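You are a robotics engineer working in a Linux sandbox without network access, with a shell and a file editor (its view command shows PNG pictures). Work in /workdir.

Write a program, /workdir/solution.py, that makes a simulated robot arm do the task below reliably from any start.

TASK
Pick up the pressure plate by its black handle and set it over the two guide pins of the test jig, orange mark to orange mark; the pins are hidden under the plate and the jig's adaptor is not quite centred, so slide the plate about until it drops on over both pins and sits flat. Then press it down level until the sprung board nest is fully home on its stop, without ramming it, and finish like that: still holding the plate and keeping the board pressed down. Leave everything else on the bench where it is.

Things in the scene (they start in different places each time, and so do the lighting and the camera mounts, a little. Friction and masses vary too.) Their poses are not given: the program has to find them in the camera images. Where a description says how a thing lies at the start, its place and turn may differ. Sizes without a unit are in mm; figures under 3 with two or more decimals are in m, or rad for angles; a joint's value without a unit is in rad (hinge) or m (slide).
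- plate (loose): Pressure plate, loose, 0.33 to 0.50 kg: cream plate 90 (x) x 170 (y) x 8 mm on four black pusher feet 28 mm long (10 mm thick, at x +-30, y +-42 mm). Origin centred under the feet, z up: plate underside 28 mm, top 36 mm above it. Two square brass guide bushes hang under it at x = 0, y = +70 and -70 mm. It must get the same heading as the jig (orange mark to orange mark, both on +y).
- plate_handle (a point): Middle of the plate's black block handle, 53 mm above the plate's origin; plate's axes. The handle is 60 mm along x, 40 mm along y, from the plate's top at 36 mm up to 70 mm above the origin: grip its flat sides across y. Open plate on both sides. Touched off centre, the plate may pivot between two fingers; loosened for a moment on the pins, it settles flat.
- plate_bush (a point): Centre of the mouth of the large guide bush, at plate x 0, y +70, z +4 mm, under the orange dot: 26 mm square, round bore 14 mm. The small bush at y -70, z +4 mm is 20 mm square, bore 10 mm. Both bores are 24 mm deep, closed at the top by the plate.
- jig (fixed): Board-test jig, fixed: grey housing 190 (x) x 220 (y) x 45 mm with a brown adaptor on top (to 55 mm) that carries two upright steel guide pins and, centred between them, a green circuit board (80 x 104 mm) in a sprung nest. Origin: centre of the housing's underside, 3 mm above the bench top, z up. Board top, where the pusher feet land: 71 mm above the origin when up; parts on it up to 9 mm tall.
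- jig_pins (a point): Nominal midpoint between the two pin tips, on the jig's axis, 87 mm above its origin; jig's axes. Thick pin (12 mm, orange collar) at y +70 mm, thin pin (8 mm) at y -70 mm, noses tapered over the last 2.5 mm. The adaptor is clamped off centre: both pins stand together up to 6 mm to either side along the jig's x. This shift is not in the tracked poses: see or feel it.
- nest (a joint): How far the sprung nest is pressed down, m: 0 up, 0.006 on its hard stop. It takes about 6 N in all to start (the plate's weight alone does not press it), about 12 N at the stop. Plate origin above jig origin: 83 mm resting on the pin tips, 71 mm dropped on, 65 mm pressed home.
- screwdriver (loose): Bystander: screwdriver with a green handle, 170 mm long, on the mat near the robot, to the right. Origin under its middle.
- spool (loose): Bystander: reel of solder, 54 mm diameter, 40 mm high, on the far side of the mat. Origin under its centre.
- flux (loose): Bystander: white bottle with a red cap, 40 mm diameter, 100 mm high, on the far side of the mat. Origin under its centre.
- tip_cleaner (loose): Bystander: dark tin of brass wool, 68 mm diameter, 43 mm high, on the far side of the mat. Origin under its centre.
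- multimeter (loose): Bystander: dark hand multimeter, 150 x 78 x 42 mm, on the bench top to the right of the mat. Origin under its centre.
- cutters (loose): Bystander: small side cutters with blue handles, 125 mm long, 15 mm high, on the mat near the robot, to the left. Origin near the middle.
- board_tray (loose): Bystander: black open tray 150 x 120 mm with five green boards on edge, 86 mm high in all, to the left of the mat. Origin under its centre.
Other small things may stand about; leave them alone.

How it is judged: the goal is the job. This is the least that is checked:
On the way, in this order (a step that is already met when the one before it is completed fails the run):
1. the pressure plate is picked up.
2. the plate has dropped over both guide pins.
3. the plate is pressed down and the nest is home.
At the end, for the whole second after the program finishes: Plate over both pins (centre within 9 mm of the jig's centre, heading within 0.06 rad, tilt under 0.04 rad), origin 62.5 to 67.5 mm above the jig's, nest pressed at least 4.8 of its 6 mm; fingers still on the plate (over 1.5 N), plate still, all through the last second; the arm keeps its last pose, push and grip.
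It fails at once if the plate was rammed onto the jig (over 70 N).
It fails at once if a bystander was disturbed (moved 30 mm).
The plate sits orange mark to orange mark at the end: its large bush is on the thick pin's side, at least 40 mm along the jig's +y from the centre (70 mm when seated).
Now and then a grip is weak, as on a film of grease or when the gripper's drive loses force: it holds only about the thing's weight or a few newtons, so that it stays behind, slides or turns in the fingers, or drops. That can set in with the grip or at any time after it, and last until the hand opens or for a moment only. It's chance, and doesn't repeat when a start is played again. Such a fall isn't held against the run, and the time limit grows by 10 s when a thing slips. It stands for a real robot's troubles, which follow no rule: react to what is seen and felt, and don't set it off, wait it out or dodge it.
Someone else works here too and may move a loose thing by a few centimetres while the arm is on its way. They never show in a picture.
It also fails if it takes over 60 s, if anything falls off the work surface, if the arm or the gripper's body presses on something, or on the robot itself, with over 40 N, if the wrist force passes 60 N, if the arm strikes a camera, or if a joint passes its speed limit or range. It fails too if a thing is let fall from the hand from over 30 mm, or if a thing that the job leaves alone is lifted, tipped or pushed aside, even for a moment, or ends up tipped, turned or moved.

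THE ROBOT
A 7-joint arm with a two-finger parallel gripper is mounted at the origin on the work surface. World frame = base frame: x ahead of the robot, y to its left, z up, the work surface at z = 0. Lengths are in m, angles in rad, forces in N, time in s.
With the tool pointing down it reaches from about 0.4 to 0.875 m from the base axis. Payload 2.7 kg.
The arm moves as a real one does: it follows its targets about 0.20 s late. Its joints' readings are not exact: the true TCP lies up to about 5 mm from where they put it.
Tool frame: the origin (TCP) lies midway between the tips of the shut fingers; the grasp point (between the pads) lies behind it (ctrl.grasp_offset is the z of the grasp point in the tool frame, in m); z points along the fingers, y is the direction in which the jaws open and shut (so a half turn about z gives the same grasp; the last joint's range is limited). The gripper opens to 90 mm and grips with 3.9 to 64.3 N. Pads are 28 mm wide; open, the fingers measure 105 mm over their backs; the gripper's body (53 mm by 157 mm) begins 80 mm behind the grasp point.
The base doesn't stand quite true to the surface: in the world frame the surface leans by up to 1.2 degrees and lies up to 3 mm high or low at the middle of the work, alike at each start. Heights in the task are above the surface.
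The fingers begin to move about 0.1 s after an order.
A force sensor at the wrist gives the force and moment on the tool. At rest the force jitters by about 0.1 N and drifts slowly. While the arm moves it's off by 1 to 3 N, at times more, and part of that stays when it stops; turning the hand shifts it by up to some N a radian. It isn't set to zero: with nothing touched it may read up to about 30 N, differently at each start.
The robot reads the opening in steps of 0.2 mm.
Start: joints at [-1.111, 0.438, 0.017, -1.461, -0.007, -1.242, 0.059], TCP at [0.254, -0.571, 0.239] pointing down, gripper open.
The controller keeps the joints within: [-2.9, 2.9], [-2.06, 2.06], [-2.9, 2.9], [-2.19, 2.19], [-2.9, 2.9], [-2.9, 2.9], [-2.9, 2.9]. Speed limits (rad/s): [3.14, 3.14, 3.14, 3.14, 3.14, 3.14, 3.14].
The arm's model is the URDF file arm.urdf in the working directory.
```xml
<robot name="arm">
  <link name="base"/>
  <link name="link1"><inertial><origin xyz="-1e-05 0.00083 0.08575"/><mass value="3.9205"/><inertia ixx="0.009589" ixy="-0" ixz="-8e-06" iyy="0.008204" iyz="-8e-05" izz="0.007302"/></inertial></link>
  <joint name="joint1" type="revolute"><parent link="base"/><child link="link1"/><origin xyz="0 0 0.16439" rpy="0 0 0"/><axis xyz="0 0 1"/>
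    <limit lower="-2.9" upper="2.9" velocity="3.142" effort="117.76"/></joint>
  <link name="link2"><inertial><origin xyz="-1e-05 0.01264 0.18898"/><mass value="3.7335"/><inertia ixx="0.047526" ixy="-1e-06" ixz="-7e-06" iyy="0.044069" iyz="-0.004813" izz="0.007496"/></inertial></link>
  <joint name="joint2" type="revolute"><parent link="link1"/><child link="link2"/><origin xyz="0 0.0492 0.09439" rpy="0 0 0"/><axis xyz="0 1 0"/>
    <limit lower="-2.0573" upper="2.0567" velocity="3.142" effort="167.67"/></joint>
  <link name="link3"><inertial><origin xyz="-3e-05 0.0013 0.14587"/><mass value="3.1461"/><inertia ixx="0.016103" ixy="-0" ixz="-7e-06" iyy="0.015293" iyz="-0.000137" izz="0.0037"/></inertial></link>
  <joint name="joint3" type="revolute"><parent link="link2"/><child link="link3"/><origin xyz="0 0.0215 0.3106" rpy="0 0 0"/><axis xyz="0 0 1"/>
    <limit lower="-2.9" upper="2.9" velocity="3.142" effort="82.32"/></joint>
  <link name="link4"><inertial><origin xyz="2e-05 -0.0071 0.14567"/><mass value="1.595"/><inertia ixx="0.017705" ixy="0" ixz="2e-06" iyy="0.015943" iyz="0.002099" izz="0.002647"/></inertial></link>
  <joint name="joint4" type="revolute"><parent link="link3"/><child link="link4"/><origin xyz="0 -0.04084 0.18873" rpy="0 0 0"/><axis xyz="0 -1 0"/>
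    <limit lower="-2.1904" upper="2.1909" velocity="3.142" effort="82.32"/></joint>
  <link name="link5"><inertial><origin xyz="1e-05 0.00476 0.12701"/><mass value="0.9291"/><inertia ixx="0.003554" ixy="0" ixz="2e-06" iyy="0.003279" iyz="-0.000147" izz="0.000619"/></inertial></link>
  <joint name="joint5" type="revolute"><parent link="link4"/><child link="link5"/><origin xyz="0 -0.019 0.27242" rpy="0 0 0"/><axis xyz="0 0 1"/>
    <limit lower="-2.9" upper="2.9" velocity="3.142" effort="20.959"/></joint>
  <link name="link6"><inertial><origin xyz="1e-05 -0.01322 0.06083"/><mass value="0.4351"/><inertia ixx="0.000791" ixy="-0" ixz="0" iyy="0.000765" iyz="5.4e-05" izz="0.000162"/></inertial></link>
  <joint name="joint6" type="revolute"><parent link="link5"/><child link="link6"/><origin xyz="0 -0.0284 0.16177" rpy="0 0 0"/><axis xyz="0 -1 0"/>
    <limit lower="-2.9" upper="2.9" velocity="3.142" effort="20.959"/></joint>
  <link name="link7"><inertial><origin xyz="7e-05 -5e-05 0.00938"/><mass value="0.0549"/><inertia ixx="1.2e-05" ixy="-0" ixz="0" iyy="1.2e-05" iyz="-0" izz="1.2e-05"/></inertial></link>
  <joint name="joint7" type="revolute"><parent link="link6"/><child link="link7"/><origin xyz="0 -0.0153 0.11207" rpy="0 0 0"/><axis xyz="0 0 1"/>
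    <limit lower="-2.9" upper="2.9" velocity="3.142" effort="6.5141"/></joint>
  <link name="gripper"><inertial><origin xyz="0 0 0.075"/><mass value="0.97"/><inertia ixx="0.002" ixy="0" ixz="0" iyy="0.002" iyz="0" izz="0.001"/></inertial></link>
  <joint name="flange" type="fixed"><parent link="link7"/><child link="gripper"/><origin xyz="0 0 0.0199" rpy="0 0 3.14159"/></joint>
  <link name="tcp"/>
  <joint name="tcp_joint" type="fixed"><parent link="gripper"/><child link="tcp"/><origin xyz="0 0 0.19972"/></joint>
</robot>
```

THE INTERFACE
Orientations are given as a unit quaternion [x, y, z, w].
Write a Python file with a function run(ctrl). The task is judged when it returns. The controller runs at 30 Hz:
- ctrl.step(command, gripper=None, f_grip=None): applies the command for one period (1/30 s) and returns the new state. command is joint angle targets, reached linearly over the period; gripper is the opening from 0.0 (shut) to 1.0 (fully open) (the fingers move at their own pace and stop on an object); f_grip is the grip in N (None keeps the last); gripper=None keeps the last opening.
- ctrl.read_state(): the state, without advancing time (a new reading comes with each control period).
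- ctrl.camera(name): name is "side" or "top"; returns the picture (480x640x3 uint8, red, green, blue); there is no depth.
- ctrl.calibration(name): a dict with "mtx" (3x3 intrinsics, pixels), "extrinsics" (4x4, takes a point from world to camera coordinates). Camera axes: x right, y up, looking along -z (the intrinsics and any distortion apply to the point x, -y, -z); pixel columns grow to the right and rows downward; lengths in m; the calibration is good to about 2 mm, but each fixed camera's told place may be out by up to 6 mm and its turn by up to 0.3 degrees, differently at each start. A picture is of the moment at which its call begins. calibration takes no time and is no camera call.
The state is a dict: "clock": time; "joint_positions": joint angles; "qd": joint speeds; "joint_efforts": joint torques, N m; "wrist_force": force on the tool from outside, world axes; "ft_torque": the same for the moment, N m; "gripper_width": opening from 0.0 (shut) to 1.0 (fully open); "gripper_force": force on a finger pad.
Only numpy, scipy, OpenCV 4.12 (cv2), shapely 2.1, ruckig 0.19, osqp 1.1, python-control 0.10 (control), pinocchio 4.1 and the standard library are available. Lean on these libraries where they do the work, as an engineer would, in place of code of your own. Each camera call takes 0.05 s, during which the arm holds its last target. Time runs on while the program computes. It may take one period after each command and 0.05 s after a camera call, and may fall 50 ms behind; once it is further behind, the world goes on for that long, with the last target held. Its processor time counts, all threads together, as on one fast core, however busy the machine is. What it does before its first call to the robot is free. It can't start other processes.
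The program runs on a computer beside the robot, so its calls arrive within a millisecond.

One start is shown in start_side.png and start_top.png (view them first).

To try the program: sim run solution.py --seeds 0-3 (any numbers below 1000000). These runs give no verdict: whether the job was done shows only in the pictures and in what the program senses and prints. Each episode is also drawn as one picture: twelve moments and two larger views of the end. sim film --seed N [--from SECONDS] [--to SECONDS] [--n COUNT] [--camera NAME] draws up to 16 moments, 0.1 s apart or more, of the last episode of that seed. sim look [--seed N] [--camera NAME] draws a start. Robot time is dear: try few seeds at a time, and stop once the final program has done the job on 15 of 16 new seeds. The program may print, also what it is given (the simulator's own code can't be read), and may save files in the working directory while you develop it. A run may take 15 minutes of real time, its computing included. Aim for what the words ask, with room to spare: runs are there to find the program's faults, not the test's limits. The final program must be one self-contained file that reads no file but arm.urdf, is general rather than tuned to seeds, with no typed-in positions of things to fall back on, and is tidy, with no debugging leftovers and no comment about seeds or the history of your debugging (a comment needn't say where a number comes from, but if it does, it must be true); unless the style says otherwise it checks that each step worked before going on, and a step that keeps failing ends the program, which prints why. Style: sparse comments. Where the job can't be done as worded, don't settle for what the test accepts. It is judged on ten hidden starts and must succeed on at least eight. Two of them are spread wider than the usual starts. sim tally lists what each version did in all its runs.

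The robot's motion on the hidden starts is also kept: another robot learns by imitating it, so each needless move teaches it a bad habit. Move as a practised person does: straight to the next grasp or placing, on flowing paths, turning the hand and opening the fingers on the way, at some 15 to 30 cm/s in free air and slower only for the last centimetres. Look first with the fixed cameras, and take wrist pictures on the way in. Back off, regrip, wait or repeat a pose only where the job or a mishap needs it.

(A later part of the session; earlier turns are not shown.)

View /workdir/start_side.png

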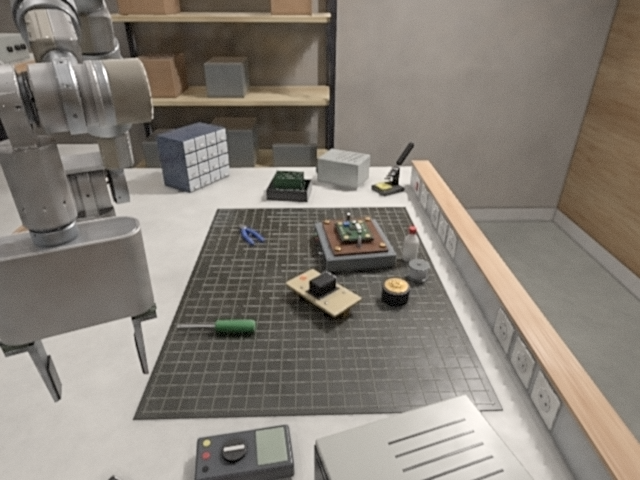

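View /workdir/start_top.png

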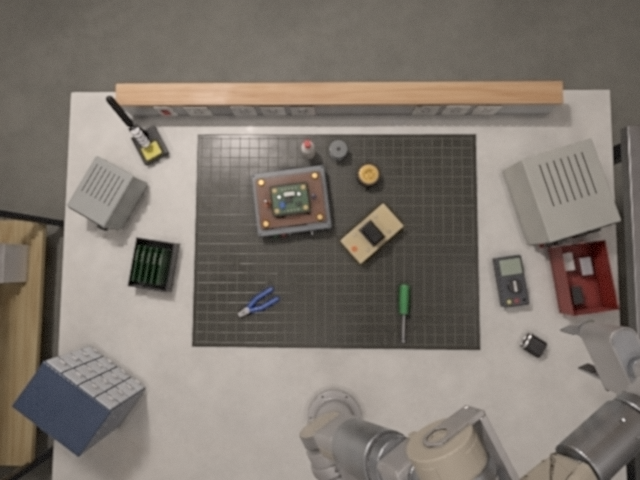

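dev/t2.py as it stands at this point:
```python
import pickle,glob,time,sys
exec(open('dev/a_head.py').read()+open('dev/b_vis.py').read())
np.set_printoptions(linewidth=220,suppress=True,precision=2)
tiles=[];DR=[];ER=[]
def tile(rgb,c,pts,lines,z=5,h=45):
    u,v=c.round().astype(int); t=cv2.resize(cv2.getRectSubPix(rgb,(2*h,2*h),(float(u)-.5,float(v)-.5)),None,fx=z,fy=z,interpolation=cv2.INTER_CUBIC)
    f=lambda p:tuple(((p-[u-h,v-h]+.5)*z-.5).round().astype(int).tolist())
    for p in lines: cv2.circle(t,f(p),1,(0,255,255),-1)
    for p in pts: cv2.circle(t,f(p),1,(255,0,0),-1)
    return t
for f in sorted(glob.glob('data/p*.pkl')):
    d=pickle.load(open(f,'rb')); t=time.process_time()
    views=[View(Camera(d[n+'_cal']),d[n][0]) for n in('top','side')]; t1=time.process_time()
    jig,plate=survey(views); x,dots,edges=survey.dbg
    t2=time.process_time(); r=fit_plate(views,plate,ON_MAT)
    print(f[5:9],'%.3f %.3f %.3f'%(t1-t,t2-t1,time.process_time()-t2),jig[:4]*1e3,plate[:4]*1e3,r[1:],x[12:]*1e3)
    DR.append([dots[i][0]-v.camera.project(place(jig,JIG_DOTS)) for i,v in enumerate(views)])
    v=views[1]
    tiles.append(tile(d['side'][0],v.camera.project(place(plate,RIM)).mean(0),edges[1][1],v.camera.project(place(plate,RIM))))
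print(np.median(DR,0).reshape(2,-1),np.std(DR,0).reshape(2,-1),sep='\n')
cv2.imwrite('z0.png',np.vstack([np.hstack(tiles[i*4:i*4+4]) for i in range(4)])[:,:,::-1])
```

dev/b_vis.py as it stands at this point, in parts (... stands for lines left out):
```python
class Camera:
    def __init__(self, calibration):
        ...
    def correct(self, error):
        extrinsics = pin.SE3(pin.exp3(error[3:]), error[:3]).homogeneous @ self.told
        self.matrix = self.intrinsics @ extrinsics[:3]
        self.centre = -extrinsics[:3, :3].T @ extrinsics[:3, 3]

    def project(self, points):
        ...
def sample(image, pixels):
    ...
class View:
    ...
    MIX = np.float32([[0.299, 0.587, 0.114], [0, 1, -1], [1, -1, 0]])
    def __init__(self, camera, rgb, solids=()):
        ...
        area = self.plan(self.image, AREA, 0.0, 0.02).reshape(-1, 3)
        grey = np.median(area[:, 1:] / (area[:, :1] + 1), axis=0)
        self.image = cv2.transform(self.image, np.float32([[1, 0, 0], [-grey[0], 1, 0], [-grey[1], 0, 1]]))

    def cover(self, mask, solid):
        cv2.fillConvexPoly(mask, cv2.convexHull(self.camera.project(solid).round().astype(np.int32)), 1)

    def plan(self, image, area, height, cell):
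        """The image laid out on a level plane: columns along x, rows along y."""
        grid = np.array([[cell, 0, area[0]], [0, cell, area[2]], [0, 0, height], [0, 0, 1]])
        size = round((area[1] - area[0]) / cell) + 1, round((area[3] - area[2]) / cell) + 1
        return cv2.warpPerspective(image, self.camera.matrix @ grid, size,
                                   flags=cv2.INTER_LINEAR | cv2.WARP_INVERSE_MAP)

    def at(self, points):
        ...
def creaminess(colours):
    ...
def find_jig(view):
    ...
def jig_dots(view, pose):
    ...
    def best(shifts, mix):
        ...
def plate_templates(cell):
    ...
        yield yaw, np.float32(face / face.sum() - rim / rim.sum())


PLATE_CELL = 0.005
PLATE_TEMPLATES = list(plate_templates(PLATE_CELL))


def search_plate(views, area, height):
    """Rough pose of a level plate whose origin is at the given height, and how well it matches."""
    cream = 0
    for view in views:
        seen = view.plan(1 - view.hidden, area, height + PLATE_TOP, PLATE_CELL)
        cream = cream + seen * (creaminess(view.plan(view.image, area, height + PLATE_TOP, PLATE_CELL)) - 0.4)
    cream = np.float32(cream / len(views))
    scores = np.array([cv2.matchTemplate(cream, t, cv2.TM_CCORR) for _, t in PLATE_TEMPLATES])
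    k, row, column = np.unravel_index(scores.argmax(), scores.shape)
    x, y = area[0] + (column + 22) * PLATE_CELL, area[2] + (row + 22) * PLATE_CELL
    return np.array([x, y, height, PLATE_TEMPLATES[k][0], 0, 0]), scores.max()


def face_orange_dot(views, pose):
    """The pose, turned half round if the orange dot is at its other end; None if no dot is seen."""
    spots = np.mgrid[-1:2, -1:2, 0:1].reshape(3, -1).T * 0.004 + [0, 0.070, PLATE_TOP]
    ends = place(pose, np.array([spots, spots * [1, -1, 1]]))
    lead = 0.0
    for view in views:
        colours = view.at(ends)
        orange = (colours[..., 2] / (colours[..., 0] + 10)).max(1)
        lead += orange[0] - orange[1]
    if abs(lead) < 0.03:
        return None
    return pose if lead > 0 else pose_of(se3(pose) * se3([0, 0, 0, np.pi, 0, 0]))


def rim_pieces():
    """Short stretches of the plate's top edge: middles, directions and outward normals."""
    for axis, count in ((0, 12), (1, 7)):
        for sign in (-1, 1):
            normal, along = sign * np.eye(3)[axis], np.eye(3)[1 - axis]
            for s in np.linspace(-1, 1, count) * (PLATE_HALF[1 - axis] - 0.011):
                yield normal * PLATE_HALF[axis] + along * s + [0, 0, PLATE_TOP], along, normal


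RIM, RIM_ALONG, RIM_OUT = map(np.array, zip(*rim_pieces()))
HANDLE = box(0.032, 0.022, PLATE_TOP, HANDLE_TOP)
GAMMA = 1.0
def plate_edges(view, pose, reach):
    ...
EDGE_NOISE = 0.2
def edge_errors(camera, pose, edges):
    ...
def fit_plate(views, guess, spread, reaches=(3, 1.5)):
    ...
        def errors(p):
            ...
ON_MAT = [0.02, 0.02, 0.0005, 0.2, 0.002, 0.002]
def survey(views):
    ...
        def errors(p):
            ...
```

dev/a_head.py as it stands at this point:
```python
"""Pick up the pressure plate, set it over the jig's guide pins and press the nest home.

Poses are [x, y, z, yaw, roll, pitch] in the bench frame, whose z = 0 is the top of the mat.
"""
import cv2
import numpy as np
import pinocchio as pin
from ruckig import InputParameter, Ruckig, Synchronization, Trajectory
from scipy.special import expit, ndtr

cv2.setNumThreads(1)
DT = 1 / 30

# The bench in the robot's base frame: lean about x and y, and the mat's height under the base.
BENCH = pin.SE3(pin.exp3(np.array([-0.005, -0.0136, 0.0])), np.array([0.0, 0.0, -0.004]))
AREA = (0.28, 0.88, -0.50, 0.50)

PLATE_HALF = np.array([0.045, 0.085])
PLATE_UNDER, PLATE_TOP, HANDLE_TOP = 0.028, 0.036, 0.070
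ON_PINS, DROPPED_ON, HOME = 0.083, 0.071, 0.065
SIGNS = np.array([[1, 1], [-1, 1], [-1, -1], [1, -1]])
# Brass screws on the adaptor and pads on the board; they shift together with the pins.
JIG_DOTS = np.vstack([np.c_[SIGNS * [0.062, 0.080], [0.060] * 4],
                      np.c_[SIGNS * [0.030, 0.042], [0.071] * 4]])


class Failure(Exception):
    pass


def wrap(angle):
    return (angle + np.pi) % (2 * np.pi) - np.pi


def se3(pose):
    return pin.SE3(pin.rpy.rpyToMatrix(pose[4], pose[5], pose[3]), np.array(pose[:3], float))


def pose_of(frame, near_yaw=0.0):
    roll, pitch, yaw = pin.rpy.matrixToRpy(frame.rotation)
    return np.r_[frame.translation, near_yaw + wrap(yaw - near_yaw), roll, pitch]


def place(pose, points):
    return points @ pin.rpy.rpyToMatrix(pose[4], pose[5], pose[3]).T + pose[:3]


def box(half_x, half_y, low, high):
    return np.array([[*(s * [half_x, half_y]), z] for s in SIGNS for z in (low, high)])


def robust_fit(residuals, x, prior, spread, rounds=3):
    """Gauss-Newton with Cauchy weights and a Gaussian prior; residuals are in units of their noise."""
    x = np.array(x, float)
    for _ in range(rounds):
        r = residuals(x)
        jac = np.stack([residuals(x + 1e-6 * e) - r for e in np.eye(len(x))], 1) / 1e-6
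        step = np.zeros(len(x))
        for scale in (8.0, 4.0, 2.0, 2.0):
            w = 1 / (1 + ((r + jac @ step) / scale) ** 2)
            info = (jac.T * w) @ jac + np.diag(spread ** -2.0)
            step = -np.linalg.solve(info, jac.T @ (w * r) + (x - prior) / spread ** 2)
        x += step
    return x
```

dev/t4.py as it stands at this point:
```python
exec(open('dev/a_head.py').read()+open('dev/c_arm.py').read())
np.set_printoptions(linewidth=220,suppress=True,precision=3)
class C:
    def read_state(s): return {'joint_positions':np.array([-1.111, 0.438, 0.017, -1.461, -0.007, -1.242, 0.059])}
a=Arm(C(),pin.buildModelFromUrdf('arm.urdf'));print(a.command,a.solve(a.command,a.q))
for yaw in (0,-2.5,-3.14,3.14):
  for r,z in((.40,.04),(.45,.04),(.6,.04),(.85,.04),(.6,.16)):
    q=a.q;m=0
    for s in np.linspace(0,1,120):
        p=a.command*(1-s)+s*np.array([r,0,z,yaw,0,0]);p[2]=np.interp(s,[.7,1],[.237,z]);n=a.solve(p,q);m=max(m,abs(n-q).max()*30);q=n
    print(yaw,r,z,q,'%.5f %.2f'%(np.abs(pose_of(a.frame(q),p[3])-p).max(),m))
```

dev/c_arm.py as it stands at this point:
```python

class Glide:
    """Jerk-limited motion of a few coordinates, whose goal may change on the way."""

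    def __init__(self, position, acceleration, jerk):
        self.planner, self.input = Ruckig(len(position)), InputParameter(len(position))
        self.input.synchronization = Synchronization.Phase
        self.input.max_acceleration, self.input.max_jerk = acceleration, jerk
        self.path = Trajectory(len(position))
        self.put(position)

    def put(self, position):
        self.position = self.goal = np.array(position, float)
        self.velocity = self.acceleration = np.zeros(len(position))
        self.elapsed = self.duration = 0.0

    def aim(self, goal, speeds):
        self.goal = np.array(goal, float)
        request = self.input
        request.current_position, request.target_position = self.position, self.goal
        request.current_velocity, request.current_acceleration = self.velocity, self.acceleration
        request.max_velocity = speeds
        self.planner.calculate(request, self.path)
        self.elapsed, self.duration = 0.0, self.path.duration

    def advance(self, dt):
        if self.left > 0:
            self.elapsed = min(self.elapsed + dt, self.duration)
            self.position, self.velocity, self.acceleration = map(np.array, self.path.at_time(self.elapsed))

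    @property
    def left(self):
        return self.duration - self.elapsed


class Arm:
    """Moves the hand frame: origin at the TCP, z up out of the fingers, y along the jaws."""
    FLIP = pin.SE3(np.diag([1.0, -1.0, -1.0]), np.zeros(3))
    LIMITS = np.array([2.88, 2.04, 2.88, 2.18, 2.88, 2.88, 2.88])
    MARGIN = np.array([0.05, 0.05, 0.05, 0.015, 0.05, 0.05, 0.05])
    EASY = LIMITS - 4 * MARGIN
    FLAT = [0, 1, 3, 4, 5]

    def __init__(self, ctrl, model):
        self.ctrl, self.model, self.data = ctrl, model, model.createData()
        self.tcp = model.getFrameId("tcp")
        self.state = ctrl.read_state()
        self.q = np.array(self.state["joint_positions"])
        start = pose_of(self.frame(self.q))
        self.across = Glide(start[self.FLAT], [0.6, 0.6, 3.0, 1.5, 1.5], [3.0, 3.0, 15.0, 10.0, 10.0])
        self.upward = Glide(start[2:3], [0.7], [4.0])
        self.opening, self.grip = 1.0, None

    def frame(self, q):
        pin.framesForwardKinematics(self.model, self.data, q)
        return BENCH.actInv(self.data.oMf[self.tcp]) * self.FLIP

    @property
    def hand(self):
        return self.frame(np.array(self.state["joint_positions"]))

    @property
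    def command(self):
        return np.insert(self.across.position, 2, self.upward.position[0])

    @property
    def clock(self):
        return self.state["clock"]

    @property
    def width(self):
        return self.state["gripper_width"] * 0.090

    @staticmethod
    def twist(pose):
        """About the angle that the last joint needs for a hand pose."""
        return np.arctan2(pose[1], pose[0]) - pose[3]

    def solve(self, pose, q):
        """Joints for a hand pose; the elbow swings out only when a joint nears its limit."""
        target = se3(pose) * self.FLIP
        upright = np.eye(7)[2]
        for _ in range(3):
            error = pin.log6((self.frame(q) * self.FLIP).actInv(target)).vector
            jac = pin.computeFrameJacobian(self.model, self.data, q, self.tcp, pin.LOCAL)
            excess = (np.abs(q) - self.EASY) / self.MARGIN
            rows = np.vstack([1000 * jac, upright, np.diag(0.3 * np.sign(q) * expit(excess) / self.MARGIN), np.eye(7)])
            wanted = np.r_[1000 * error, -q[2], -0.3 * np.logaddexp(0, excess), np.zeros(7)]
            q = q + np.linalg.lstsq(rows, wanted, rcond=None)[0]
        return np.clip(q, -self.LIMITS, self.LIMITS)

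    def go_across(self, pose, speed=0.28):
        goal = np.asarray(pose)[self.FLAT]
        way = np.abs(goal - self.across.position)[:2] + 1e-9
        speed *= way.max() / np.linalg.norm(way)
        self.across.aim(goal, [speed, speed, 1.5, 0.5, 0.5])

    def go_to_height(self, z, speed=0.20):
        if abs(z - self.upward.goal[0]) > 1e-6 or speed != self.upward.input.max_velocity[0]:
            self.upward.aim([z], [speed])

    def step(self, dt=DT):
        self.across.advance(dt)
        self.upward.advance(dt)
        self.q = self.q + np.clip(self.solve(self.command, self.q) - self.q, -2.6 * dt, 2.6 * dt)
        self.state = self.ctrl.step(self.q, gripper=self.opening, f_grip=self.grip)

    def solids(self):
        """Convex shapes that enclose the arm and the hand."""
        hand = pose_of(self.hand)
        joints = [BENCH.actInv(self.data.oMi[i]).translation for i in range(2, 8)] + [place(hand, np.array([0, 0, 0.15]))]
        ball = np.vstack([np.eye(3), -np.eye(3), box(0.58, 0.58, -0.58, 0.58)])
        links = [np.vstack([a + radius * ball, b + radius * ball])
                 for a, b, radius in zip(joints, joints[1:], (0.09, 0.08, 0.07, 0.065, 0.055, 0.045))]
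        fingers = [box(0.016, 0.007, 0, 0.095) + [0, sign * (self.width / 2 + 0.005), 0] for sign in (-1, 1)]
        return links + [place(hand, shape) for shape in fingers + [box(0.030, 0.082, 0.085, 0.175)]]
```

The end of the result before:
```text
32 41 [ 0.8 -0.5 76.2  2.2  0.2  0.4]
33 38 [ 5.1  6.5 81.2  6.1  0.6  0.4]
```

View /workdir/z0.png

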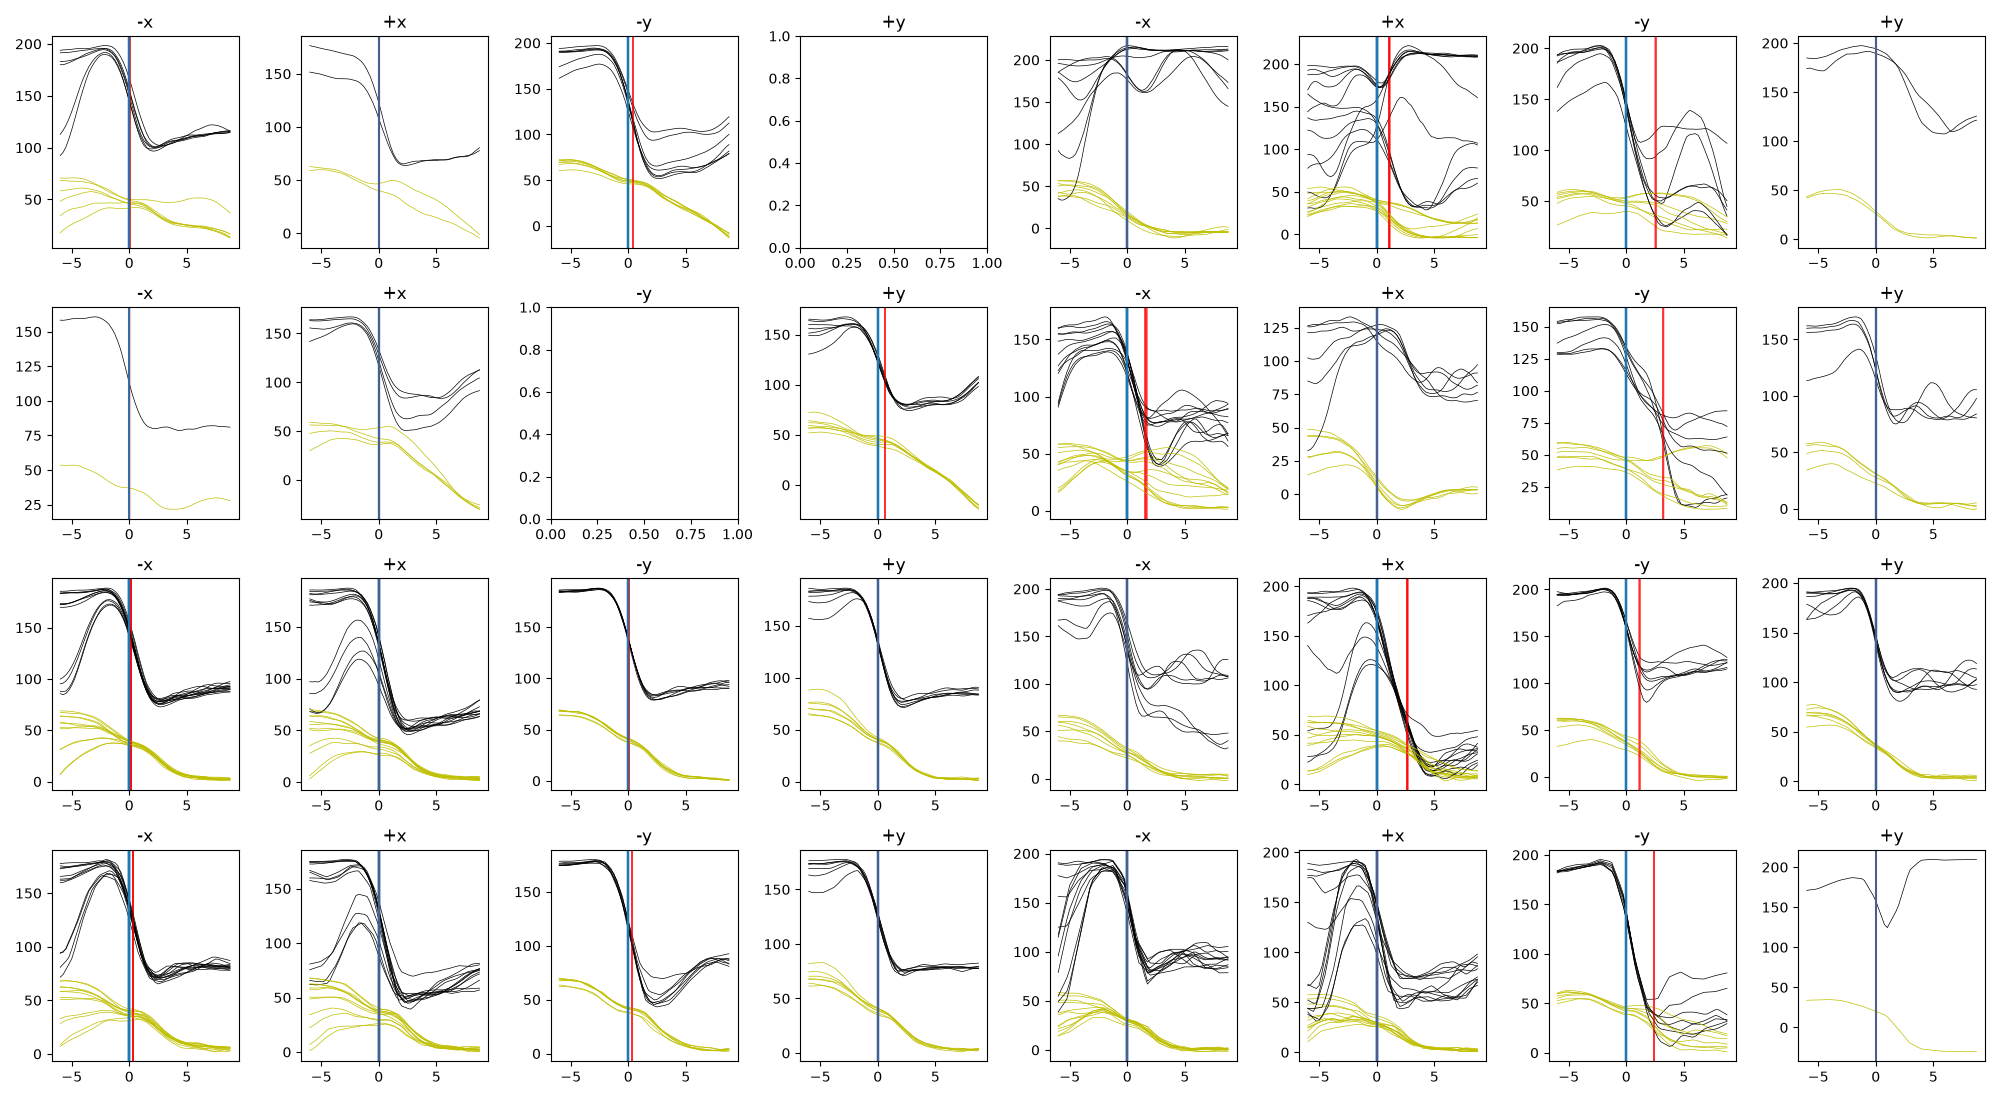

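```bash
cd /workdir; python - <<'E'
s=open('dev/b_vis.py').read()
i=s.index("def search_plate");j=s.index("def rim_pieces")
s=s[:i]+'''def search_plate(views, area, height):
    """Rough pose, but for a half turn, of a level plate with its origin in the area at the given height."""
    padded = np.add(area, 22 * PLATE_CELL * np.array([-1, 1, -1, 1]))
    cream = 0
    for view in views:
        seen = view.plan(1 - view.hidden, padded, height + PLATE_TOP, PLATE_CELL)
        cream = cream + seen * (creaminess(view.plan(view.image, padded, height + PLATE_TOP, PLATE_CELL)) - 0.25)
    scores = np.array([cv2.matchTemplate(np.float32(cream), t, cv2.TM_CCORR) for _, t in PLATE_TEMPLATES])
    k, row, column = np.unravel_index(scores.argmax(), scores.shape)
    return np.array([area[0] + column * PLATE_CELL, area[2] + row * PLATE_CELL, height, PLATE_TEMPLATES[k][0], 0, 0])


def orange_vote(views, pose):
    """Positive if the orange dot is seen at the pose's +y end, negative if at the other, else near 0."""
    vote = 0.0
    for view in views:
        hidden = view.hiding(pose)
        for end in (1, -1):
            spots = place(pose, np.array([[x, end * 0.070, PLATE_TOP] for x in (0, -0.025, 0.025)]))
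            seen = sample(hidden, view.camera.project(spots)[None])[0] == 0
            colours = view.at(spots[None])[0]
            red = colours[:, 2] / (colours[:, 0] + 10)
            if seen[0] and seen[1:].any():
                vote += end * (np.clip(red[0] - red[1:][seen[1:]].mean(), 0, 0.12) - 0.025)
    return vote


def half_turn(pose):
    return pose_of(se3(pose) * se3([0, 0, 0, np.pi, 0, 0]))


'''+s[j:]
i=s.index("GAMMA = ")
s=s[:i]+'''GAMMA, BLUR, SHADE, STIFF = 2.2, 0.8, 0.6, 0.15
EDGE_NOISE = 0.25


class Rim:
    """How well each rim piece of a plate pose matches a view, at shifts of up to `reach` pixels.

    The profile across the rim is fitted with three blurred bands: top face, side face, background.
    """

    def __init__(self, view, pose, reach):
        self.camera = view.camera
        project = view.camera.project
        middle = project(place(pose, RIM))
        along = project(place(pose, RIM + 0.005 * RIM_ALONG)) - middle
        normal = along[:, ::-1] * [1, -1] / np.linalg.norm(along, axis=1)[:, None]
        normal *= np.sign(((project(place(pose, RIM + 0.005 * RIM_OUT)) - middle) * normal).sum(1))[:, None]
        side = ((project(place(pose, RIM - [0, 0, PLATE_TOP - PLATE_UNDER])) - middle) * normal).sum(1).clip(min=0)
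        self.middle, self.normal = middle, normal
        self.clear = sample(view.hiding(pose), middle[:, None] + np.c_[[-2, 0, 2]] * normal[:, None]).max(1) == 0

        self.shifts = np.linspace(-reach, reach, 2 * int(5 + reach) + 1)
        across = np.arange(-reach - 3.5, reach + 6.1, 0.5)
        pixels = (middle[:, None, None] + across[:, None, None] * normal[:, None, None]
                  + np.linspace(-1, 1, 5)[:, None] * along[:, None, None])
        profile = sample(view.image, pixels).mean(2)
        light = profile[:, None, :, :1]
        light = light ** GAMMA / light.mean(2, keepdims=True).clip(min=1) ** (GAMMA - 1) / GAMMA

        s = across - self.shifts[:, None]
        beyond = s - side[:, None, None]
        window = np.clip(s + 3, 0, 1) * np.clip(2.5 - beyond, 0, 1)
        outer = ndtr(beyond / BLUR)
        top = np.broadcast_to(ndtr(-s / BLUR), outer.shape)
        bands = np.stack([top, 1 - top - outer, outer], -1)
        weighted = np.swapaxes(bands * window[..., None], -1, -2)
        shading = np.array([SHADE ** GAMMA, -1, 0])
        moment = weighted @ light
        levels = np.linalg.solve(weighted @ bands + STIFF * np.outer(shading, shading), moment)
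        square = (window * light[..., 0] ** 2).sum(-1)
        variance = square - moment.sum((-1, -2)) ** 2 / window.sum(-1)
        misfit = square - (levels * moment).sum((-1, -2))

        inner = np.clip(s + 3.5, 0, 1) * np.clip(-1 - s, 0, 1)
        cream = creaminess(inner / inner.sum(1, keepdims=True) @ profile) > 0.3
        self.match = np.maximum(variance - misfit, 0) / (misfit + 0.03 * variance + 100) * cream * self.clear[:, None]

        k = self.match.argmax(1).clip(1, len(self.shifts) - 2)
        before, peak, after = (self.match[np.arange(len(RIM)), k + i] for i in (-1, 0, 1))
        between = 0.5 * (after - before) / np.maximum(2 * peak - before - after, 1e-6)
        self.best = self.shifts[k] + between * (self.shifts[1] - self.shifts[0])
        self.found = (peak > 3) & (peak >= np.maximum(before, after))

    def offsets(self, pose):
        return ((self.camera.project(place(pose, RIM)) - self.middle) * self.normal).sum(1)

    def errors(self, pose):
        return (self.offsets(pose) - self.best)[self.found] / EDGE_NOISE


TRIALS = np.random.default_rng(0).standard_normal((700, 6))


def snap_plate(views, guess, spread, reach):
    """The pose near the guess at which most of the rim matches, by a cross-entropy search."""
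    rims = [Rim(view, guess, reach) for view in views]
    slopes = np.hstack([[rim.offsets(guess + 0.01 * s) * 100 for s in np.diag(spread)] for rim in rims])
    match = np.vstack([rim.match for rim in rims])
    match = np.pad(np.float32(match / (match + 4)), ((0, 0), (1, 1)))
    pitch = rims[0].shifts[1] - rims[0].shifts[0]
    rows = np.tile(np.arange(len(match), dtype=np.float32), (len(TRIALS), 1))
    mean, shape = np.zeros(6), np.eye(6)
    for blur in (1.5, 1.1, 0.8, 0.5, 0.3):
        trials = mean + TRIALS @ shape.T
        columns = np.float32((trials @ slopes + reach) / pitch + 1)
        smooth = cv2.GaussianBlur(match, (9, 1), blur / pitch)
        score = cv2.remap(smooth, columns, rows, cv2.INTER_LINEAR).sum(1) - 0.15 * (trials ** 2).sum(1)
        elite = trials[np.argsort(score)[-50:]]
        mean, shape = elite.mean(0), np.linalg.cholesky(1.5 * np.cov(elite.T))
    return guess + mean * spread


def fit_plate(views, guess, spread, reaches=(6,)):
    """Plate pose from its rim, and the share of the rim in sight that agrees with it."""
    pose = guess
    for reach in reaches:
        pose = snap_plate(views, pose, spread, reach)
    for reach in (1.5, 1.2):
        rims = [Rim(view, pose, reach) for view in views]

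        def errors(p):
            return np.concatenate([rim.errors(p) for rim in rims])

        pose = robust_fit(errors, pose, guess, spread, rounds=1)
    return pose, (np.abs(errors(pose)) < 3).sum() / max(sum(rim.clear.sum() for rim in rims), 24)


ON_MAT = np.array([0.006, 0.006, 0.0005, 0.06, 0.002, 0.002])
GOOD_FIT = 0.55


def survey(views):
    """Jig and plate poses from both cameras, correcting the cameras' mounts so that they agree."""
    top = views[0]
    jig = find_jig(top)
    plate, quality = fit_plate([top], search_plate([top], AREA, 0.0), ON_MAT)
    vote = orange_vote([top], plate)
    if quality < GOOD_FIT or abs(vote) < 0.03:
        raise Failure("the plate is not in sight")
    plate = plate if vote > 0 else half_turn(plate)
    loose = ON_MAT * [5, 5, 1, 5, 1, 1]
    spread = np.r_[loose, loose, ([0.003] * 3 + [0.0025] * 3) * 2]
    prior = x = np.r_[jig, plate, np.zeros(12)]
    for _ in range(2):
        dots = [jig_dots(view, x[:6]) for view in views]
        rims = [Rim(view, fit_plate([view], x[6:12], ON_MAT)[0], 1.2) for view in views]

        def errors(p):
            parts = []
            for view, (pixels, found), rim, mount in zip(views, dots, rims, p[12:].reshape(2, 6)):
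                view.camera.correct(mount)
                parts.append((view.camera.project(place(p[:6], JIG_DOTS)) - pixels)[found].ravel() / 0.15)
                parts.append(rim.errors(p[6:12]))
            return np.concatenate(parts)

        x = robust_fit(errors, x, prior, spread, rounds=2)
        errors(x)
    if dots[0][1].sum() < 5:
        raise Failure("the jig's marks are not in sight")
    return x[:6], x[6:12]
'''
s=s.replace('''    def plan(self''','''    def hiding(self, plate):
        mask = self.hidden.copy()
        self.cover(mask, place(plate, HANDLE))
        return mask

    def relative_to(self, frame):
        view = copy(self)
        view.camera = copy(self.camera)
        view.camera.matrix = self.camera.matrix @ frame.homogeneous
        return view

    def plan(self''').replace("        self.centre = -extrinsics[:3, :3].T @ extrinsics[:3, 3]\n","")
open('dev/b_vis.py','w').write(s)
s=open('dev/a_head.py').read()
s=s.replace("import cv2","from collections import deque\nfrom copy import copy\n\nimport cv2").replace("AREA = (0.28, 0.88, -0.50, 0.50)","AREA = (0.30, 0.84, -0.46, 0.46)")
s=s.replace('''class Failure(Exception):
    pass
''','''class Failure(Exception):
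    """The job cannot go on."""


class Mishap(Exception):
    """A step went wrong and can be tried again."""
''')
open('dev/a_head.py','w').write(s)

s=open('dev/c_arm.py').read()
s=s.replace("        self.opening, self.grip = 1.0, None\n","""        self.opening = 1.0
        self.forces = deque([self.state["wrist_force"]], maxlen=8)
        self.tare()
        self.behind = 0.0
""")
i=s.index("    def step(self");j=s.index("    def solids")
s=s[:i]+'''    def halt(self):
        here = pose_of(self.hand, self.command[3])
        self.across.put(here[self.FLAT])
        self.upward.put(here[2:3])

    def step(self, ahead=0.0):
        dt, self.behind = DT + self.behind + ahead, 0.0
        self.across.advance(dt)
        self.upward.advance(dt)
        self.q = self.q + np.clip(self.solve(self.command, self.q) - self.q, -2.4 * dt, 2.4 * dt)
        self.state = self.ctrl.step(self.q, gripper=self.opening, f_grip=GRIP_FORCE)
        self.forces.append(self.state["wrist_force"])
        if self.clock > TIME_LIMIT:
            raise Failure("out of time")

    def picture(self, name):
        """Takes a picture on the move: the steps before and after make up for the camera's pause."""
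        self.step(ahead=CAMERA_PAUSE / 2)
        self.behind = CAMERA_PAUSE / 2
        return self.ctrl.camera(name)

    def tare(self):
        self.zero = np.mean(self.forces, axis=0)

    @property
    def force(self):
        return np.mean(list(self.forces)[-2:], axis=0) - self.zero

'''+s[j:]
s=s.replace("speed=0.28","speed=0.26").replace("speed=0.20","speed=0.18")
open('dev/c_arm.py','w').write(s)
s=open('dev/a_head.py').read()
s=s.replace("DT = 1 / 30\n","DT, CAMERA_PAUSE, TIME_LIMIT = 1 / 30, 0.05, 58.0\nGRIP_FORCE, SLIDE_FORCE, PRESS_FORCE = 60.0, 6.0, 23.0\n")
open('dev/a_head.py','w').write(s)
E
cat > dev/d_job.py <<'E'

# Heights of the fingertips above the plate's origin.
GRASP, ABOVE_HANDLE = 0.046, 0.088
CARRY = 0.120
FIRM = np.array([0.005, 0.005, 0.002, 0.012, 0.003, 0.004])
SHIFTED = np.array([0.006, 0.005, 0.008, 0.015, 0.006, 0.10])
FALLEN = np.array([0.008, 0.008, 0.012, 0.10, 0.20, 0.25])


def level(pose):
    return np.r_[pose[:4], 0, 0]


def around(pose, distance):
    return np.repeat(pose[:2], 2) + distance * np.array([-1, 1, -1, 1])


def raised(pose, height):
    return np.r_[place(pose, np.array([0, 0, height])), pose[3:]]


class Job:
    def __init__(self, ctrl):
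        self.cameras = {name: Camera(ctrl.calibration(name)) for name in ("top", "side")}
        self.arm = Arm(ctrl, MODEL)
        self.jig, self.plate = survey([View(camera, ctrl.camera(name)) for name, camera in self.cameras.items()])
        self.jig = level(self.jig)
        self.plate = level(self.plate)
        self.held = None

    def look(self, in_hand=False):
        views = []
        for name, camera in self.cameras.items():
            view = View(camera, self.arm.picture(name), self.arm.solids())
            views.append(view.relative_to(self.arm.hand) if in_hand else view)
        return views

    def wait(self, seconds):
        for _ in range(round(seconds / DT)):
            self.arm.step()

    def guard(self, limit=14.0):
        if np.linalg.norm(self.arm.force) > limit:
            self.arm.halt()
            self.arm.upward.put(self.arm.upward.position + 0.003)
            raise Mishap("touched something on the way")

    def check_grip(self):
        if self.arm.width < 0.034:
            raise Mishap("the plate left the fingers")

    def carried(self):
        """Pose of the held plate relative to the pins' foot on the jig."""
        return pose_of(se3(self.jig).actInv(self.arm.hand * se3(self.held)))

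    def is_seated(self, plate):
        offset = pose_of(se3(self.jig).actInv(se3(plate)))
        return np.hypot(*offset[:2]) < 0.005 and offset[2] < 0.0765 and abs(offset[3]) < 0.06

    def hand_for(self, plate, turned):
        """Hand pose over the handle, with the yaw on the last joint's side of the wrap."""
        pose = half_turn(plate) if turned else plate.copy()
        pose[3] += wrap(self.arm.twist(pose)) - self.arm.twist(pose) and self.arm.twist(pose) - wrap(self.arm.twist(pose))
        return pose

    def choose_grasp(self):
        """Which way round to grip: least turning that keeps the last joint in range at both ends."""
        def cost(turned):
            pick, put = (self.hand_for(p, turned) for p in (self.plate, self.jig))
            twists = np.abs([self.arm.twist(pick), self.arm.twist(put)])
            return abs(pick[3] - self.arm.command[3]) + abs(put[3] - pick[3]) + 20 * np.maximum(twists - 2.5, 0).sum()
        return min((False, True), key=cost)

    def track_plate(self):
        """Looks whether the plate is still where it was; True if it has been moved."""
        views = self.look()
        pose, quality = fit_plate(views, self.plate, ON_MAT, reaches=())
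        if quality < GOOD_FIT:
            rough = search_plate(views, around(self.plate, 0.075), self.plate[2])
            rough[3] = self.plate[3] + wrap(2 * (rough[3] - self.plate[3])) / 2
            pose, quality = fit_plate(views, rough, ON_MAT)
        change = pose - self.plate
        moved = quality >= GOOD_FIT and (np.hypot(*change[:2]) > 0.004 or abs(change[3]) > 0.04)
        LOG['notes'].append((self.arm.clock, 'track', quality, change, pose_of(self.arm.hand)))  # DBG
        if moved:
            self.plate = level(pose)
        return moved

    def reach(self):
        """Brings the open fingers down around the handle, following the plate if it is moved."""
        arm = self.arm
        turned = self.choose_grasp()
        goal = self.hand_for(self.plate, turned)
        offset = pose_of(se3(goal).actInv(arm.hand))
        astride = np.hypot(*offset[:2]) < 0.015 and abs(offset[3]) < 0.25 and offset[2] < ABOVE_HANDLE
        if not astride:
            near = np.hypot(*offset[:2]) < 0.04 and abs(offset[3]) < 0.6
            clear = raised(goal, ABOVE_HANDLE)[2]
            clear = clear if near else max(clear, CARRY + 0.01)
            arm.go_to_height(max(clear, arm.command[2]))
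            while arm.command[2] < clear - 0.01:
                arm.step()
            self.fly_to_handle(turned)
        goal = raised(self.hand_for_plate(turned), GRASP)
        arm.go_across(goal)
        arm.go_to_height(goal[2], 0.08)
        while arm.hand.translation[2] > goal[2] + 0.008 or arm.across.left > 0:
            arm.step()
            self.guard()
        return turned

    def hand_for_plate(self, turned):
        pose = self.hand_for(self.plate, turned)
        current = self.arm.across.goal[2]
        pose[3] = current + wrap(pose[3] - current)
        return pose

    def fly_to_handle(self, turned):
        arm = self.arm
        gate = raised(self.hand_for(self.plate, turned), ABOVE_HANDLE)
        arm.go_across(gate)
        next_look = arm.clock
        while True:
            if arm.across.left < 1.0:
                arm.go_to_height(gate[2])
            last = arm.across.left < 0.2 and arm.hand.translation[2] < gate[2] + 0.045
            if last or (arm.clock > next_look and 0.45 < arm.across.left < 1.3):
                next_look = arm.clock + 0.6
                if self.track_plate():
                    gate = raised(self.hand_for_plate(turned), ABOVE_HANDLE)
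                    arm.go_across(gate)
                elif last:
                    return
            arm.step()
            self.guard()

    def grasp(self):
        arm = self.arm
        turned = self.reach()
        arm.opening = 0.0
        deadline = arm.clock + 1.0
        while arm.state["gripper_force"] < 0.5 * GRIP_FORCE and arm.clock < deadline:
            arm.step()
        arm.step()
        if not 0.037 < arm.width < 0.044:
            raise Mishap("missed the handle")
        if arm.state["gripper_force"] < 0.3 * GRIP_FORCE:
            raise Mishap("the grip is weak")
        self.held = pose_of(arm.hand.actInv(se3(self.plate)))
        self.held[[1, 3, 4]] = 0, np.pi * turned, 0
        self.gripped = self.held.copy()

    def measure_grip(self, height=None):
        """Updates the plate's pose in the hand; `height` is its height above the jig, if felt."""
        views = self.look(in_hand=True)
        loose, quality = fit_plate(views, self.held, SHIFTED)
        self.arm.step()
        guess, spread = self.held.copy(), FIRM.copy()
        change = loose - self.held
        shifted = quality >= GOOD_FIT and (abs(change[2]) > 0.006 or abs(change[5]) > 0.05)
        if shifted or quality < GOOD_FIT:
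            pose, quality = fit_plate(views, loose, SHIFTED)
        else:
            guess[[0, 1, 3]] = loose[[0, 1, 3]]
            guess[2] = self.gripped[2] if abs(self.held[2] - self.gripped[2]) < 0.005 else guess[2]
            if height is not None:
                guess[2] += height - self.carried()[2] + self.held[2] - guess[2]
                spread[2] = 0.0005
            pose, quality = fit_plate(views, guess, spread, reaches=(2.5,))
        if quality >= GOOD_FIT:
            self.held = pose
        LOG['notes'].append((self.arm.clock, 'grip', quality, loose, pose, self.carried()))  # DBG
        return quality >= GOOD_FIT

    def over_pins(self, height):
        """Hand pose that puts the held plate level over the pins."""
        return pose_of(se3(raised(self.jig, height)) * se3(self.held).inverse(), self.arm.across.goal[2])

    def carry(self):
        """Lifts the plate, takes it to the jig and lines it up by eye on the way down."""
        arm = self.arm
        far = np.hypot(*self.carried()[:2]) > 0.015
        top = self.over_pins(CARRY if far else ON_PINS + 0.020)[2]
        arm.go_to_height(max(top, arm.command[2] + 0.03 * far))
        while arm.upward.goal[0] - arm.command[2] > (0.050 if far else 0.005) or arm.upward.elapsed < min(0.3, arm.upward.duration):
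            arm.step()
            self.check_grip()
        goal = self.over_pins(ON_PINS + 0.020)
        goal[3] += arm.twist(goal) - wrap(arm.twist(goal))
        arm.go_across(goal)
        while arm.across.left > 0:
            if arm.across.left < 0.25:
                arm.go_to_height(self.over_pins(ON_PINS + 0.024)[2], 0.06)
            arm.step()
            self.check_grip()
            self.guard(20.0)
        self.wait(0.1)
        for height, speed in ((ON_PINS + 0.010, 0.04), (ON_PINS + 0.005, 0.02)):
            self.measure_grip()
            goal = self.over_pins(height)
            arm.go_across(goal, 0.05)
            arm.go_to_height(goal[2], speed)
            while arm.across.left > 0.15 or arm.upward.left > 0.25:
                arm.step()
                self.check_grip()
                self.guard(20.0)

    def give_way(self):
        """Sideways step that eases the side load of the pins."""
        side = self.arm.force[:2]
        return 0.0007 * DT * side * max(0.0, 1 - 1.5 / max(np.linalg.norm(side), 1e-6))

    def seat(self):
        """Lowers the plate by feel; if it rests on the pin tips, slides it until it drops on."""
        arm = self.arm
        arm.tare()
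        lead = most = 0.0028
        centre, shift, angle = arm.across.goal.copy(), np.zeros(2), 0.0
        lowest, since, looked = self.carried()[2], arm.clock, False
        while self.carried()[2] > ON_PINS - 0.006:
            self.check_grip()
            push = arm.force[2]
            lead = np.clip(lead + 0.0005 * DT * (SLIDE_FORCE - push), -most, most)
            if self.carried()[2] < lowest - 0.0007 or push < 0.25 * SLIDE_FORCE:
                if angle > 0 and arm.clock - since > 0.5:
                    shift += arm.hand.translation[:2] - arm.command[:2]
                lowest, since = min(lowest, self.carried()[2]), arm.clock
            if arm.clock - since < 0.5:
                shift += self.give_way()
            elif not looked:
                looked = True
                self.measure_grip(ON_PINS)
                centre, shift = self.over_pins(ON_PINS)[arm.FLAT], np.zeros(2)
                lowest, since = self.carried()[2], arm.clock + 0.4
            else:
                angle += 0.011 * DT / max(0.0004 * angle, 0.0015)
                if 0.0004 * angle > 0.007:
                    raise Mishap("the plate did not drop over the pins")
            spiral = 0.0004 * angle * np.array([np.cos(angle), np.sin(angle)])
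            arm.across.put(arm.across.position + np.clip(centre + np.r_[shift + spiral, 0, 0, 0] - arm.across.position, -0.001, 0.001))
            arm.upward.put([arm.hand.translation[2] - lead])
            arm.step()

    def press(self):
        """Presses until the nest is on its stop, and checks that by feel and by eye."""
        arm = self.arm
        steady, deadline = 0.0, arm.clock + 6.0
        while steady < 0.2:
            self.check_grip()
            shortfall = PRESS_FORCE - arm.force[2]
            steady = steady + DT if abs(shortfall) < 3.0 else 0.0
            if self.carried()[2] < HOME - 0.005 or arm.clock > deadline:
                raise Mishap("the fingers slid while pressing")
            arm.across.put(arm.across.position + np.r_[self.give_way() / 2, 0, 0, 0])
            arm.upward.put(arm.upward.position - DT * np.clip(0.0006 * shortfall, -0.01, 0.014))
            arm.step()
        felt = self.carried()
        seen = self.measure_grip()
        pose = self.carried()
        LOG['notes'].append((self.arm.clock, 'end', felt, pose, arm.force))  # DBG
        if max(felt[2], pose[2]) > DROPPED_ON - 0.001 or np.abs(pose[4:]).max() > 0.035:
            raise Mishap("the plate is not flat and home")
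        if arm.force[2] < 0.7 * PRESS_FORCE:
            raise Mishap("the push gave way")

    def find_plate(self, expected):
        """Finds the plate anew after a mishap: it may lie anywhere nearby, and tilted."""
        views = self.look()
        fits = [fit_plate(views, self.plate, ON_MAT), fit_plate(views, expected, ON_MAT * [1, 1, 8, 1, 5, 5])]
        if max(quality for _, quality in fits) < 0.75:
            for height in (0.0, 0.025, 0.05, 0.075):
                rough = search_plate(views, around(expected, 0.15), height)
                rough[3] = expected[3] + wrap(2 * (rough[3] - expected[3])) / 2
                fits.append(fit_plate(views, rough, FALLEN, reaches=(10, 7, 4)))
                if height == 0:
                    fits.append(fit_plate(views, rough, ON_MAT))
        pose, quality = max(fits, key=lambda fit: fit[1] + 0.1 * (abs(fit[0][2]) < 0.002))
        LOG['notes'].append((self.arm.clock, 'find', quality, pose, orange_vote(views, pose)))  # DBG
        if quality < GOOD_FIT:
            return False
        self.plate = half_turn(pose) if orange_vote(views, pose) < -0.02 else pose
        return True

    def recover(self):
        """Keeps a plate that is held but not yet on the pins; else lets go and finds it again."""
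        arm = self.arm
        arm.go_across(arm.command + np.insert(arm.across.velocity, 2, 0) * 0.3)
        arm.go_to_height(arm.command[2] + arm.upward.velocity[0] * 0.2)
        expected = self.plate if self.held is None else pose_of(arm.hand * se3(self.held))
        if self.held is not None and arm.width > 0.034:
            self.measure_grip()
            expected = pose_of(arm.hand * se3(self.held))
            if not self.is_seated(expected):
                return
            arm.go_to_height(arm.hand.translation[2] + DROPPED_ON - max(self.carried()[2], HOME), 0.03)
            self.wait(0.4)
            expected = raised(self.jig, DROPPED_ON)
        self.held, arm.opening = None, 1.0
        self.wait(0.55)
        arm.tare()
        if self.find_plate(expected):
            return
        aside = level(arm.command)
        aside[1] -= 0.25 * np.sign(aside[1])
        aside[3] += arm.twist(aside) - arm.twist(arm.command)
        arm.go_to_height(0.24)
        while arm.upward.left > 0 or arm.across.left > 0:
            if arm.command[2] > 0.19 and arm.across.goal[1] != aside[1]:
                arm.go_across(aside)
            arm.step()
        if not self.find_plate(expected):
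            raise Failure("the plate cannot be found in a state to be picked up")

    def attempt(self):
        if self.held is None:
            self.grasp()
            if self.is_seated(self.plate):
                return self.press()
        self.carry()
        self.seat()
        self.press()


MODEL = pin.buildModelFromUrdf("arm.urdf")


def run(ctrl):
    try:
        job = Job(ctrl)
        LOG['job'] = job.jig, job.plate  # DBG
        for _ in range(6):
            try:
                job.attempt()
                print(f"Done: the plate is over both pins and the nest is held home with {job.arm.force[2]:.0f} N.")
                return
            except Mishap as mishap:
                print(f"{job.arm.clock:.1f} s: {mishap}")
                job.recover()
        raise Failure("too many mishaps")
    except Failure as failure:
        print(f"Stopped: {failure}.")
E
python - <<'E'
s=open('dev/d_job.py').read()
s=s.replace("wrap(self.arm.twist(pose)) - self.arm.twist(pose) and ","")
open('dev/d_job.py','w').write(s)
s=open('dev/rec.py').read()
s=s.replace("    _pk.dump","    np.set_printoptions(precision=1,suppress=True,linewidth=250)\n    for n in LOG['notes']: print('%.2f'%n[0],n[1],*[(a*1e3 if len(a)==6 else a) if isinstance(a,np.ndarray) else '%.2f'%a for a in n[2:]])\n    _pk.dump")
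open('dev/rec.py','w').write(s)
E
cat > dev/mk.sh <<'E'
cd /workdir; cat dev/a_head.py dev/b_vis.py dev/c_arm.py dev/d_job.py > dev/full.py; cat dev/full.py dev/rec.py > dev/run2.py; grep -v '# DBG' dev/full.py > solution.py
E
sh dev/mk.sh
cat > dev/t2.py <<'E'
import pickle,glob,time,sys
exec(open('dev/full.py').read())
np.set_printoptions(linewidth=220,suppress=True,precision=1)
for f in sorted(glob.glob('data/p*.pkl')):
    d=pickle.load(open(f,'rb')); t=time.process_time()
    views=[View(Camera(d[n+'_cal']),d[n][0]) for n in('top','side')]; t1=time.process_time()
    jig,plate=survey(views)
    t2=time.process_time(); r=fit_plate(views,plate+[.006,-.005,0,.05,0,0],ON_MAT);t3=time.process_time()
    r2=fit_plate(views[1:],search_plate(views[1:],around(plate,.075),0),ON_MAT);t4=time.process_time()
    print(f[5:9],'%.3f %.3f %.3f %.3f'%(t1-t,t2-t1,t3-t2,t4-t3),jig[:4]*1e3,plate[:4]*1e3,(r[0]-plate)[:4]*1e3,'%.2f'%r[1],(r2[0]-plate)[:2]*1e3,'%.2f'%r2[1],['%.2f'%orange_vote([v],plate) for v in views])
E
OMP_NUM_THREADS=1 python dev/t2.py
```

```text
p0_4 0.006 0.059 0.010 0.015 [ 522.6  268.6    0.3 -242.5] [  526.6  -155.2    -0.  -2329.2] [ 0.  -0.  -0.  -0.1] 0.86 [-0.   0.1] 0.76 ['0.12', '0.07']
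p10_ 0.006 0.056 0.010 0.015 [ 606.6 -141.2    1.   218.5] [ 618.6  125.9   -0.9 1135. ] [ 0.   0.2 -0.3  0.1] 0.94 [-0.6 -3.2] 0.87 ['0.12', '0.12']
p11_ 0.002 0.055 0.010 0.015 [586.1 208.4   0.  -75.8] [ 438.5 -242.5   -0.   746.4] [ 0.   0.  -0.   0.1] 0.96 [-0.  -0.1] 0.94 ['0.12', '0.12']
p12_ 0.002 0.053 0.009 0.014 [ 652.  -220.9    0.3 -247.5] [  587.1   156.1    -0.2 -1772.6] [ 0.   0.1 -0.1  0. ] 0.97 [-0.1 -1.5] 0.97 ['0.12', '0.12']
p13_ 0.003 0.053 0.009 0.014 [ 443.2 -138.7    1.2   15.4] [ 510.7  217.1   -0.8 1891.2] [ 0.1  0.2 -0.4  0.2] 0.96 [ 0.3 -4.3] 1.00 ['0.12', '0.10']
p14_ 0.002 0.053 0.009 0.014 [ 431.6 -136.     0.8   37.5] [ 513.9  245.1   -0.8 -582.7] [ 0.   0.1 -0.1  0.2] 0.92 [-1.  -3.9] 0.86 ['0.12', '0.02']
p15_ 0.003 0.054 0.009 0.015 [ 524.7  241.8   -0.2 -253.2] [ 581.9 -154.3    0.4 1499.6] [ 0.   0.   0.  -0.1] 0.97 [-0.   0.3] 0.97 ['0.12', '0.12']
p1_5 0.001 0.054 0.009 0.014 [ 560.1  234.2    0.1 -290.5] [  558.6   -48.1     0.2 -1288.9] [-0.   0.   0.   0.3] 0.96 [ 0.1 -0.2] 0.94 ['0.12', '0.12']
p2_5 0.003 0.053 0.009 0.014 [638.5 111.5   0.1 189.1] [ 594.4 -227.2    0.2 -276.7] [ 0.  -0.  -0.   0.1] 0.96 [0.1 0.4] 0.95 ['0.12', '0.12']
p3_1 0.001 0.053 0.009 0.014 [ 584.3 -286.1    0.3  270.5] [630.3 258.9  -0.2 -88.5] [ 0.1  0.  -0.2 -0. ] 0.97 [-0.2 -1.8] 0.97 ['0.12', '0.02']
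p4_8 0.003 0.052 0.009 0.014 [ 555.7   83.3    0.3 -279.9] [ 558.8 -181.6    0.1 2763.1] [ 0.   0.1 -0.  -0.2] 0.97 [0.1 0. ] 0.97 ['0.12', '0.12']
p5_2 0.001 0.052 0.009 0.014 [537.4 261.4   0.4 -12. ] [ 514.9 -175.4   -0.1 2917.7] [ 0.   0.  -0.1  0. ] 0.93 [-0.  0.] 0.88 ['0.12', '0.11']
p6_4 0.003 0.052 0.009 0.014 [ 587.8 -214.7    0.9 -192.5] [622.7 313.1  -0.7 179.1] [ 0.1  0.1 -0.3  0.2] 0.95 [-0.1 -2.9] 0.93 ['0.12', '0.02']
p7_3 0.001 0.053 0.010 0.014 [ 570.4  190.2    0.2 -209.3] [ 540.7 -254.4   -0.2  845.2] [ 0.   0.  -0.  -0.1] 0.96 [ 0.  -0.1] 0.94 ['0.12', '0.12']
p8_6 0.003 0.053 0.009 0.014 [ 461.4 -142.4    1.1  -89.9] [436.7 287.7  -0.6 -17.8] [-0.   0.1 -0.3 -0. ] 0.92 [ 0.1 -3.7] 0.86 ['0.12', '0.02']
p9_2 0.002 0.054 0.009 0.014 [ 662.3  252.2   -0.3 -271.3] [ 519.6 -352.3    0.2 1341.9] [ 0.   0.  -0.  -0.9] 0.87 [0. 0.] 0.79 ['0.12', '0.12']
```

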